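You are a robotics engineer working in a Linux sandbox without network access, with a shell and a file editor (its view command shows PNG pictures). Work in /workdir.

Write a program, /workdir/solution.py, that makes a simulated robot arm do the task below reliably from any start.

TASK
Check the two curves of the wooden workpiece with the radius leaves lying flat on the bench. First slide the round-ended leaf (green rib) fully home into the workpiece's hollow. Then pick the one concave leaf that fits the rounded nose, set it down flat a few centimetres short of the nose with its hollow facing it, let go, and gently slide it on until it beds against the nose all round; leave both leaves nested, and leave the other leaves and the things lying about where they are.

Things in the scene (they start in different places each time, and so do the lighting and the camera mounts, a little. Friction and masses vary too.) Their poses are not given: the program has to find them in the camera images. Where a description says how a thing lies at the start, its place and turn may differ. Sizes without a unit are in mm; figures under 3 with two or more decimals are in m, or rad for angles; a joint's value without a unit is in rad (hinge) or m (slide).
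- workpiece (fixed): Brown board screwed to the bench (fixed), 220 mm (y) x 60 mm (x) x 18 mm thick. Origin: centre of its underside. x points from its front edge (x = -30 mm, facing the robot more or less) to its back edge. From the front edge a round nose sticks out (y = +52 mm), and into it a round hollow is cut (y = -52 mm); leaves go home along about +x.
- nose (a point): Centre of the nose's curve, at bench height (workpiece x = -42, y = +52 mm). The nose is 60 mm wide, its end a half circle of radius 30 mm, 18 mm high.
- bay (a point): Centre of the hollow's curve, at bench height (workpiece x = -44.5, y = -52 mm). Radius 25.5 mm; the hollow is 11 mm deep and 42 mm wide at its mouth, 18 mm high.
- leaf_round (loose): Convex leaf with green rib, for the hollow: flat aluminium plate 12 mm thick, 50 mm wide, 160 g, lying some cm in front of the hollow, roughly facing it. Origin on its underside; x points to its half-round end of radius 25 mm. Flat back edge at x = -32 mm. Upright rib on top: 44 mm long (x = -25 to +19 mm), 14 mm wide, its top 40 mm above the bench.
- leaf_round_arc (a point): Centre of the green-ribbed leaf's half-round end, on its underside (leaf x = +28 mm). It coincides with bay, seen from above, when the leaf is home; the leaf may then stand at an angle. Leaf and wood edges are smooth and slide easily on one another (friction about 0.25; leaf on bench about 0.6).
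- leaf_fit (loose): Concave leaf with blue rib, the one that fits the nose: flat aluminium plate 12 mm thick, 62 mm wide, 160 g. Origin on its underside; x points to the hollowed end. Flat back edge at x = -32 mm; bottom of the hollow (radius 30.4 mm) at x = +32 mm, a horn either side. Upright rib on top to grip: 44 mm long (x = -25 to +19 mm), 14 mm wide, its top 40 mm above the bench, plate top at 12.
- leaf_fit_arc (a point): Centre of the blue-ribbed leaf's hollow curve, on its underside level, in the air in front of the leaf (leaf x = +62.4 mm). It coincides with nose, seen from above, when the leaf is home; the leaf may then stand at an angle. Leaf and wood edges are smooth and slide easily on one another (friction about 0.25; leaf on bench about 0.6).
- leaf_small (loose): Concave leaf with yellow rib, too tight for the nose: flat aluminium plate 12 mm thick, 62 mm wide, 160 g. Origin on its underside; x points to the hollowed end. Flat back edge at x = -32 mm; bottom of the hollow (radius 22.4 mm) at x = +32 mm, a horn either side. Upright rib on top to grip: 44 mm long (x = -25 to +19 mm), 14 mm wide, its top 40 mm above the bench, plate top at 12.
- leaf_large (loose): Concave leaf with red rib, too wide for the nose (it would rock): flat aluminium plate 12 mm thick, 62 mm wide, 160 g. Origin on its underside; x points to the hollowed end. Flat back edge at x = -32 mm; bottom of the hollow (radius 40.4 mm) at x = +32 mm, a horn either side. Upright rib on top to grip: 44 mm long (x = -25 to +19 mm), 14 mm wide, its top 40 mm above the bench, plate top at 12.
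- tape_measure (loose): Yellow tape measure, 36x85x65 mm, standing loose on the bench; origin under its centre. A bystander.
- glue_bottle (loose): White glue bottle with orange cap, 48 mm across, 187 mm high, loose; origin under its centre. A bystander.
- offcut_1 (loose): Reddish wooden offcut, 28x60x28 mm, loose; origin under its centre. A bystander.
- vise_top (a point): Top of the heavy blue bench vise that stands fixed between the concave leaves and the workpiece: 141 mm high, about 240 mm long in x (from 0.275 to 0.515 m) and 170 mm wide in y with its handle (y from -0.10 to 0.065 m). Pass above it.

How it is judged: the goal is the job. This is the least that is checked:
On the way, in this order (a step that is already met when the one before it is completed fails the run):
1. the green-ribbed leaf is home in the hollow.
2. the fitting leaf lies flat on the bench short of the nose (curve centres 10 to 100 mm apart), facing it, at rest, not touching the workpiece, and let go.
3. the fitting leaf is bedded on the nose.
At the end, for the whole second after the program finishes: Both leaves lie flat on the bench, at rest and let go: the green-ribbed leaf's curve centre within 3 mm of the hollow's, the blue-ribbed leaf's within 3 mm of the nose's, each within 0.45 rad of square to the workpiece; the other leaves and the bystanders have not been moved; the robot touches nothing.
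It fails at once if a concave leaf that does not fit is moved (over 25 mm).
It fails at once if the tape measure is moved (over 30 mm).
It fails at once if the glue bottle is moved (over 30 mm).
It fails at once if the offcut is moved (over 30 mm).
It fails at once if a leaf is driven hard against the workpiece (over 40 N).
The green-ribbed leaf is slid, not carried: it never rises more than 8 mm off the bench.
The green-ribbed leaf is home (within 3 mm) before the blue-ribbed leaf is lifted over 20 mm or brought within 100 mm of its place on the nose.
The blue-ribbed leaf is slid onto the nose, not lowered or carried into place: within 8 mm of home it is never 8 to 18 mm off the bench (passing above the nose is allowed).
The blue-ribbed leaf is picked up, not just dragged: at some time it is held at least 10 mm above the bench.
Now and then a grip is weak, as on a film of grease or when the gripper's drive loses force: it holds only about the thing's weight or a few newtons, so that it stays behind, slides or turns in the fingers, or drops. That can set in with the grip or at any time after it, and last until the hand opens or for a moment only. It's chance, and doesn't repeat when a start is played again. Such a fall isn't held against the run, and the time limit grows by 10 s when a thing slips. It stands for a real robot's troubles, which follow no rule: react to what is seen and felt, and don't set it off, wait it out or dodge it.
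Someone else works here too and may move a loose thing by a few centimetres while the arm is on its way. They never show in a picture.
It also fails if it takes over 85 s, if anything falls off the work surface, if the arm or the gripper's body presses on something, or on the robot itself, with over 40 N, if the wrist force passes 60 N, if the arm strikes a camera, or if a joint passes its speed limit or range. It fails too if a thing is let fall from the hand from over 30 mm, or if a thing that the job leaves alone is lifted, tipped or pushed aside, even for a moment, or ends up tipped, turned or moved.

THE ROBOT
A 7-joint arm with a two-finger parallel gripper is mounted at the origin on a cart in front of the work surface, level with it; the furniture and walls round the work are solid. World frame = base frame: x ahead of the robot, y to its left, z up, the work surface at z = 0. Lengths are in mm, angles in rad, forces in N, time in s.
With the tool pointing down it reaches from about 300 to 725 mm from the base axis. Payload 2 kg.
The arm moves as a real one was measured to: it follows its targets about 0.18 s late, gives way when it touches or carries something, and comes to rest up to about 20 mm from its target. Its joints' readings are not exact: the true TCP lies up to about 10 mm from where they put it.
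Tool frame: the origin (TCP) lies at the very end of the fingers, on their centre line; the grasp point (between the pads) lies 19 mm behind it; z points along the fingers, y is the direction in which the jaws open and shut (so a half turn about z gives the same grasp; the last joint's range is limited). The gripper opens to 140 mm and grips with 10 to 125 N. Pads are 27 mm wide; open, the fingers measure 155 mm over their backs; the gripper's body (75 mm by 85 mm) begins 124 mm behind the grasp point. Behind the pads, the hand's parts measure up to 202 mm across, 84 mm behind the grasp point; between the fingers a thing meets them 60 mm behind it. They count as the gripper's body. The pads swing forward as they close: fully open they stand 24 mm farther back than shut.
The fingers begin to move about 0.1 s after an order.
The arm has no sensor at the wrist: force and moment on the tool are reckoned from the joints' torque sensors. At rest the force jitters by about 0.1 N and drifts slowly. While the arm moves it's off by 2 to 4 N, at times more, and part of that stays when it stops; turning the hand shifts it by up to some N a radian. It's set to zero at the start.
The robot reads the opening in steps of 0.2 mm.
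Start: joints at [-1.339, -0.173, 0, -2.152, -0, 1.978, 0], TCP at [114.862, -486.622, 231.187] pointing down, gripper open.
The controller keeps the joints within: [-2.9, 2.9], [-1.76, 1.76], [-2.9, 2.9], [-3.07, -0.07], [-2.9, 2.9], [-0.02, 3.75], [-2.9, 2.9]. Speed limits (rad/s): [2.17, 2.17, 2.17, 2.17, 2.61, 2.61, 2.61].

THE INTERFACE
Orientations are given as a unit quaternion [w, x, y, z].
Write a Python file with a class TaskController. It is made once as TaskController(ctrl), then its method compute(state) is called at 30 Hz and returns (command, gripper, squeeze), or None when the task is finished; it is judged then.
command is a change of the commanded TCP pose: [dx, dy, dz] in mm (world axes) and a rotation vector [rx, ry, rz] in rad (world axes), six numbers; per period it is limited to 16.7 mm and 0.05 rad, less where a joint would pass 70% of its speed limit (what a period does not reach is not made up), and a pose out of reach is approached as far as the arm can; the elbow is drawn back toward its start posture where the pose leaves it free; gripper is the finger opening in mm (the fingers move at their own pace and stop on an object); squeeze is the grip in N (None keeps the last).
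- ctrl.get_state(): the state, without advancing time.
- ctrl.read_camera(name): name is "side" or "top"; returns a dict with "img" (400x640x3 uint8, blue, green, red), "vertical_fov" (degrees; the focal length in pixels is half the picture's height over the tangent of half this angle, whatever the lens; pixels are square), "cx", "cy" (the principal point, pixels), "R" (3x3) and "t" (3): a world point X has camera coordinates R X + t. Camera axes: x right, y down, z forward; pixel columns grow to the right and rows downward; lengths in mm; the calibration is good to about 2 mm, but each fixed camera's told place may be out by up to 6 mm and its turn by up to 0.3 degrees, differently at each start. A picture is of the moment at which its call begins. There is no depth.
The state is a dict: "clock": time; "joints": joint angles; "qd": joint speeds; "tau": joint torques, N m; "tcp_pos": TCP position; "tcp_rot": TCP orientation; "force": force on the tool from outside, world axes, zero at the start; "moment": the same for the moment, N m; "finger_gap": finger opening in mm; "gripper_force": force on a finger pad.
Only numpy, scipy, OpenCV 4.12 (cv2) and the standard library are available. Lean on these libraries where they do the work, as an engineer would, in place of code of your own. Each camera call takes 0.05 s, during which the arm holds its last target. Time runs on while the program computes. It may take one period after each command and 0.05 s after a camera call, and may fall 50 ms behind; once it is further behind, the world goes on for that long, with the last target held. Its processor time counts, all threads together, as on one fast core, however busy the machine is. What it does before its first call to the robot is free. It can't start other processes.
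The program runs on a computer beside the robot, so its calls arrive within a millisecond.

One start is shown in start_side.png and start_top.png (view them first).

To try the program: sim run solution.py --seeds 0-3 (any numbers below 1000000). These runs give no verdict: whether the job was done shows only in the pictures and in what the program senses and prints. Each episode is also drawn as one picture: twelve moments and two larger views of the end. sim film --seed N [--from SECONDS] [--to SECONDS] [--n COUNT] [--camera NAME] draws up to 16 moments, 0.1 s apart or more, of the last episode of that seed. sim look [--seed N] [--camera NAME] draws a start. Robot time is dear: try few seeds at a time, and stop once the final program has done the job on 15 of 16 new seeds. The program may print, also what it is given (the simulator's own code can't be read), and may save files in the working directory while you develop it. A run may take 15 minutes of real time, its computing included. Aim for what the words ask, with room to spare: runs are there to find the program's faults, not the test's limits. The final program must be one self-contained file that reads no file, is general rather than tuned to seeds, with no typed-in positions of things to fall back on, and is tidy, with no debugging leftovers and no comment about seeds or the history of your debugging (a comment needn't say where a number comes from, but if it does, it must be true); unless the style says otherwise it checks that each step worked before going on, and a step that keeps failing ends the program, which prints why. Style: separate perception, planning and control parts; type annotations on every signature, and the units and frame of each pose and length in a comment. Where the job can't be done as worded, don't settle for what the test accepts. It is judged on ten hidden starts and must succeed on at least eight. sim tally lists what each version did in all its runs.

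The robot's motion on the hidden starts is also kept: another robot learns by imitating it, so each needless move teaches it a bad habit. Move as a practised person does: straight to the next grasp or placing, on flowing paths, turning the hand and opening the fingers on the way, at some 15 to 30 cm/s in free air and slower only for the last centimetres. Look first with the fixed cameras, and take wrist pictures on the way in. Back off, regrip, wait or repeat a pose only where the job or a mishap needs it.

View /workdir/start_side.png

View /workdir/start_top.png

```bash
cd /workdir; ls -la; sim --help; sim run --help; sim look --help; sim film --help; python3 -c "import cv2,scipy,numpy;print(cv2.__version__,scipy.__version__,numpy.__version__)"; nproc; python3 -c "import matplotlib"
```

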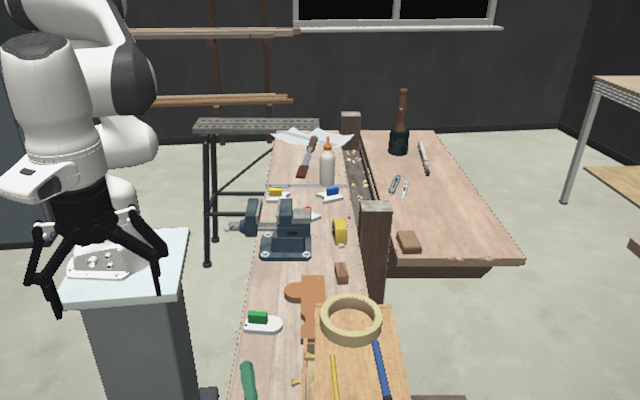

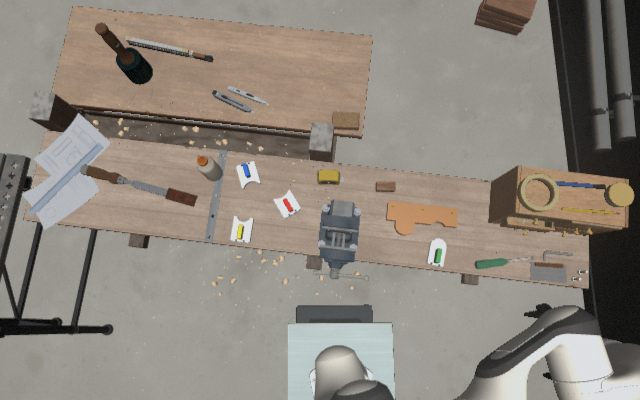

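```text
total 740
drwxr-xr-x  3 agent agent   4096 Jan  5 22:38 .
drwxr-xr-x 23 root  root    4096 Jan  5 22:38 ..
drwxr-xr-x  2 agent agent   4096 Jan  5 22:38 pics
-rw-r--r--  1 agent agent 359806 Jan  1  1970 start_side.png
-rw-r--r--  1 agent agent 384173 Jan  1  1970 start_top.png
usage: sim [-h] {run,look,film,tally} ...

positional arguments:
  {run,look,film,tally}

options:
  -h, --help            show this help message and exit
usage: sim run [-h] [--seeds SEEDS] [--film] program

positional arguments:
  program

options:
  -h, --help     show this help message and exit
  --seeds SEEDS
  --film
usage: sim look [-h] [--seed SEED] [--camera CAMERA]

options:
  -h, --help       show this help message and exit
  --seed SEED
  --camera CAMERA
usage: sim film [-h] [--seed SEED] [--from START] [--to STOP] [--n N]
                [--camera CAMERA]

options:
  -h, --help       show this help message and exit
  --seed SEED
  --from START
  --to STOP
  --n N
  --camera CAMERA
4.12.0 1.16.1 2.3.5
4
Traceback (most recent call last):
  File "<string>", line 1, in <module>
    import matplotlib
ModuleNotFoundError: No module named 'matplotlib'
```

```bash
cd /workdir; mkdir -p data; cat > grab.py <<'E'
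import numpy as np, pickle, hashlib,time
class TaskController:
    def __init__(s,c):
        d={n:c.read_camera(n) for n in("top","side")}
        d['top2']=c.read_camera('top')
        d['state']=c.get_state()
        h=hashlib.md5(np.round(d['top']['t'],3).tobytes()).hexdigest()[:6]
        pickle.dump(d,open(f'data/{h}.pkl','wb'));print(h)
        for n in('top','side'):
            k=d[n];print(n,k['vertical_fov'],k['cx'],k['cy'],-np.array(k['R']).T@k['t'],list(k))
        print(d['state'])
    def compute(s,st): return None
E
sim run grab.py --seeds 0-7; ls data pics; sim tally
```

```text
seed 0: ran (1.45 s)
  peaks (forces smoothed over 0.04 s; joint_speed as a share of its limit): {'wrist_N': 0.05, 'joint_speed': 0.0}
  printed:
    a44c31
    top 48.59798007760166 314.3621420088155 200.77105609243574 [ 261.31898431   78.97610318 1391.85737545] ['img', 'vertical_fov', 'cx', 'cy', 'R', 't']
    side 48.088076540873516 311.9792135904865 197.92142245763836 [  347.96584099 -1089.8307915    723.6665247 ] ['img', 'vertical_fov', 'cx', 'cy', 'R', 't']
    {'clock': 0.15, 'joints': array([-1.33901775e+00, -1.73685891e-01,  2.80607662e-05, -2.15560015e+00,
           -1.55754719e-05,  1.97842006e+00,  3.72715830e-05]), 'qd': array([-0.00187019,  0.00028833,  0.00058665, -0.00060519,  0.00251314,
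            0.00295611, -0.0012182 ]), 'tau': array([ 2.13816586e-02, -2.58473918e+01, -2.24765993e-01,  2.44726320e+01,
            6.11697631e-01,  2.63602790e+00, -6.39168765e-02]), 'tcp_pos': array([ 114.49454014, -485.06646377,  229.49748643]), 'tcp_rot': array([-0.0010767 ,  0.78412429, -0.62060136, -0.00137592]), 'force': array([ 0.01371327,  0.00453006, -0.00608907]), 'moment': array([-0.00096006, -0.00676616, -0.00194862]), 'gripper_force': 0.0, 'finger_gap': 140.04500000000002}
seed 1: ran (1.45 s)
  peaks (forces smoothed over 0.04 s; joint_speed as a share of its limit): {'wrist_N': 0.05, 'joint_speed': 0.0}
  printed:
    1d7643
    top 48.59798007760166 314.3621420088155 200.77105609243574 [ 261.09521456   68.28550863 1387.37362302] ['img', 'vertical_fov', 'cx', 'cy', 'R', 't']
    side 48.088076540873516 311.9792135904865 197.92142245763836 [  365.54814543 -1084.8391887    746.86908852] ['img', 'vertical_fov', 'cx', 'cy', 'R', 't']
    {'clock': 0.15, 'joints': array([-1.33900492e+00, -1.73680613e-01, -4.47301172e-06, -2.15559389e+00,
           -5.58366917e-05,  1.97836872e+00,  1.31546341e-06]), 'qd': array([-0.00038384, -0.00194538, -0.00159395,  0.00119416, -0.0016037 ,
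            0.00082367,  0.00111467]), 'tau': array([ 4.61508626e-02, -2.58138071e+01, -8.12080384e-02,  2.43538707e+01,
            6.89510293e-01,  2.64100157e+00,  2.53585062e-02]), 'tcp_pos': array([ 114.47088116, -485.05572145,  229.49335432]), 'tcp_rot': array([-0.00108009,  0.78413442, -0.62058848, -0.00140535]), 'force': array([ 0.00351163, -0.01542977,  0.01125789]), 'moment': array([-0.00136225,  0.00196121, -0.00638036]), 'gripper_force': 0.0, 'finger_gap': 140.04500000000002}
seed 2: ran (1.45 s)
  peaks (forces smoothed over 0.04 s; joint_speed as a share of its limit): {'wrist_N': 0.05, 'joint_speed': 0.0}
  printed:
    1fdbd2
    top 48.59798007760166 314.3621420088155 200.77105609243574 [ 247.36713721   60.76094304 1416.24259463] ['img', 'vertical_fov', 'cx', 'cy', 'R', 't']
    side 48.088076540873516 311.9792135904865 197.92142245763836 [  370.62721702 -1089.89184056   741.95616239] ['img', 'vertical_fov', 'cx', 'cy', 'R', 't']
    {'clock': 0.15, 'joints': array([-1.33898907e+00, -1.73644814e-01,  4.25666255e-06, -2.15561961e+00,
           -1.60973539e-05,  1.97839046e+00, -1.37530897e-05]), 'qd': array([ 0.001297  , -0.00020378,  0.00151384, -0.00046251, -0.00129718,
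           -0.00070493, -0.00034431]), 'tau': array([ -0.03736162, -25.88644182,  -0.26697896,  24.40800225,
             0.67165657,   2.61723588,   0.13960853]), 'tcp_pos': array([ 114.49206253, -485.04342182,  229.46526711]), 'tcp_rot': array([-0.00110613,  0.78414175, -0.62057917, -0.0014101 ]), 'force': array([-0.00878303, -0.03430695, -0.01757114]), 'moment': array([ 0.00355901, -0.00622819,  0.00335534]), 'gripper_force': 0.0, 'finger_gap': 140.04500000000002}
seed 3: ran (1.45 s)
  peaks (forces smoothed over 0.04 s; joint_speed as a share of its limit): {'wrist_N': 0.05, 'joint_speed': 0.0}
  printed:
    f89ecf
    top 48.59798007760166 314.3621420088155 200.77105609243574 [ 262.61744753   60.33482161 1411.15949953] ['img', 'vertical_fov', 'cx', 'cy', 'R', 't']
    side 48.088076540873516 311.9792135904865 197.92142245763836 [  347.57982889 -1092.34856952   738.65266917] ['img', 'vertical_fov', 'cx', 'cy', 'R', 't']
    {'clock': 0.15, 'joints': array([-1.33899899e+00, -1.73645682e-01,  1.18320498e-05, -2.15561444e+00,
            5.63759003e-06,  1.97834225e+00, -2.03110328e-05]), 'qd': array([ 8.34875457e-04, -7.38711055e-06,  2.24399080e-03, -1.31273447e-03,
           -1.33397388e-03,  2.73087285e-04,  4.06631882e-05]), 'tau': array([ -0.0420093 , -25.81609126,  -0.11792416,  24.35031769,
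             0.54145252,   2.71185397,  -0.042057  ]), 'tcp_pos': array([ 114.49345721, -485.02806505,  229.46395368]), 'tcp_rot': array([-0.00112653,  0.78414031, -0.62058093, -0.00142086]), 'force': array([-0.03687081, -0.01833309, -0.01228015]), 'moment': array([ 0.00866285,  0.00842916, -0.00500293]), 'gripper_force': 0.0, 'finger_gap': 140.04500000000002}
seed 4: ran (1.45 s)
  peaks (forces smoothed over 0.04 s; joint_speed as a share of its limit): {'wrist_N': 0.05, 'joint_speed': 0.0}
  printed:
    3a0406
    top 48.59798007760166 314.3621420088155 200.77105609243574 [ 262.97955537   67.48339457 1383.90013977] ['img', 'vertical_fov', 'cx', 'cy', 'R', 't']
    side 48.088076540873516 311.9792135904865 197.92142245763836 [  355.51344439 -1083.55780835   747.99072058] ['img', 'vertical_fov', 'cx', 'cy', 'R', 't']
    {'clock': 0.15, 'joints': array([-1.33896872e+00, -1.73683617e-01,  6.03075592e-06, -2.15560881e+00,
           -2.57017197e-06,  1.97837216e+00, -2.24923494e-05]), 'qd': array([ 0.00268545, -0.00121084,  0.0010685 ,  0.00061681,  0.00078738,
            0.00129814,  0.00135685]), 'tau': array([  0.03210021, -25.82196182,  -0.16303574,  24.41524611,
             0.64364449,   2.71123304,   0.0579188 ]), 'tcp_pos': array([ 114.50704281, -485.04217009,  229.48811141]), 'tcp_rot': array([-0.00110115,  0.78414967, -0.62056921, -0.00139408]), 'force': array([ 0.07061176, -0.02236602,  0.03829347]), 'moment': array([-0.0082211 , -0.00430579, -0.00590889]), 'gripper_force': 0.0, 'finger_gap': 140.04500000000002}
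seed 5: ran (1.45 s)
  peaks (forces smoothed over 0.04 s; joint_speed as a share of its limit): {'wrist_N': 0.05, 'joint_speed': 0.0}
  printed:
    b2739c
    top 48.59798007760166 314.3621420088155 200.77105609243574 [ 236.3677644    67.04903642 1415.29944725] ['img', 'vertical_fov', 'cx', 'cy', 'R', 't']
    side 48.088076540873516 311.9792135904865 197.92142245763836 [  377.50886528 -1094.20560051   731.74429405] ['img', 'vertical_fov', 'cx', 'cy', 'R', 't']
    {'clock': 0.15, 'joints': array([-1.33898666e+00, -1.73695742e-01, -4.86467766e-06, -2.15562615e+00,
            1.03703845e-05,  1.97832776e+00, -1.93404598e-05]), 'qd': array([-0.0001111 ,  0.00192124,  0.00251112, -0.00068966, -0.00015383,
            0.00026165,  0.00032648]), 'tau': array([ -0.02852748, -25.86897554,  -0.1633606 ,  24.31341837,
             0.60555622,   2.63612815,  -0.05978042]), 'tcp_pos': array([ 114.49194253, -485.02335926,  229.48212352]), 'tcp_rot': array([-0.00112196,  0.78413816, -0.62058367, -0.00140926]), 'force': array([-0.03063415, -0.06698006,  0.03065378]), 'moment': array([-0.01113697, -0.00081807, -0.00187138]), 'gripper_force': 0.0, 'finger_gap': 140.04500000000002}
seed 6: ran (1.45 s)
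  peaks (forces smoothed over 0.04 s; joint_speed as a share of its limit): {'wrist_N': 0.05, 'joint_speed': 0.0}
  printed:
    fbb964
    top 48.59798007760166 314.3621420088155 200.77105609243574 [ 244.25706017   49.12093891 1412.51407877] ['img', 'vertical_fov', 'cx', 'cy', 'R', 't']
    side 48.088076540873516 311.9792135904865 197.92142245763836 [  350.60061262 -1095.65881216   749.06443968] ['img', 'vertical_fov', 'cx', 'cy', 'R', 't']
    {'clock': 0.15, 'joints': array([-1.33899969e+00, -1.73675185e-01, -2.05335834e-05, -2.15559763e+00,
            1.04795538e-05,  1.97840171e+00,  8.97137166e-06]), 'qd': array([-1.74123407e-03,  9.37842905e-04, -8.19425758e-04, -8.19357542e-05,
            3.94072119e-04, -1.57507668e-03,  2.38132490e-04]), 'tau': array([ 1.01243402e-03, -2.58483797e+01, -1.94290136e-01,  2.42928331e+01,
            6.33955594e-01,  2.68581720e+00,  1.40149412e-01]), 'tcp_pos': array([ 114.48672434, -485.06165791,  229.49174451]), 'tcp_rot': array([-0.00109764,  0.78412059, -0.620606  , -0.00137627]), 'force': array([ 0.03705189, -0.03816142,  0.00223843]), 'moment': array([-0.00483049,  0.00802309,  0.00779203]), 'gripper_force': 0.0, 'finger_gap': 140.04500000000002}
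seed 7: ran (1.45 s)
  peaks (forces smoothed over 0.04 s; joint_speed as a share of its limit): {'wrist_N': 0.05, 'joint_speed': 0.0}
  printed:
    b722c0
    top 48.59798007760166 314.3621420088155 200.77105609243574 [ 261.81796569   78.51356753 1382.97159596] ['img', 'vertical_fov', 'cx', 'cy', 'R', 't']
    side 48.088076540873516 311.9792135904865 197.92142245763836 [  349.35244083 -1109.1157476    717.21746581] ['img', 'vertical_fov', 'cx', 'cy', 'R', 't']
    {'clock': 0.15, 'joints': array([-1.33897122e+00, -1.73687751e-01,  2.10421996e-08, -2.15562579e+00,
           -2.78813027e-05,  1.97837067e+00,  2.96344914e-05]), 'qd': array([ 3.62442634e-04,  9.81489346e-05, -4.59215124e-04,  1.25074332e-03,
           -1.92504276e-04, -9.19955220e-04,  6.22560530e-04]), 'tau': array([ 1.96481669e-02, -2.58300727e+01, -2.54702286e-01,  2.44081867e+01,
            6.17529770e-01,  2.83986722e+00,  6.18254554e-02]), 'tcp_pos': array([ 114.49428972, -485.03759434,  229.48203124]), 'tcp_rot': array([-0.00109687,  0.784134  , -0.62058899, -0.00140662]), 'force': array([-0.02123741,  0.00212471, -0.0434295 ]), 'moment': array([0.00718278, 0.00154137, 0.00120365]), 'gripper_force': 0.0, 'finger_gap': 140.04500000000002}
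8 run
data:
1d7643.pkl
1fdbd2.pkl
3a0406.pkl
a44c31.pkl
b2739c.pkl
b722c0.pkl
f89ecf.pkl
fbb964.pkl

pics:
version 1, grab.py: 8 runs, on seeds 0-7; peak wrist force 0 N, highest fall 0 mm, largest shift of a thing to be left alone 0 mm
The program as it stands hasn't run.
```

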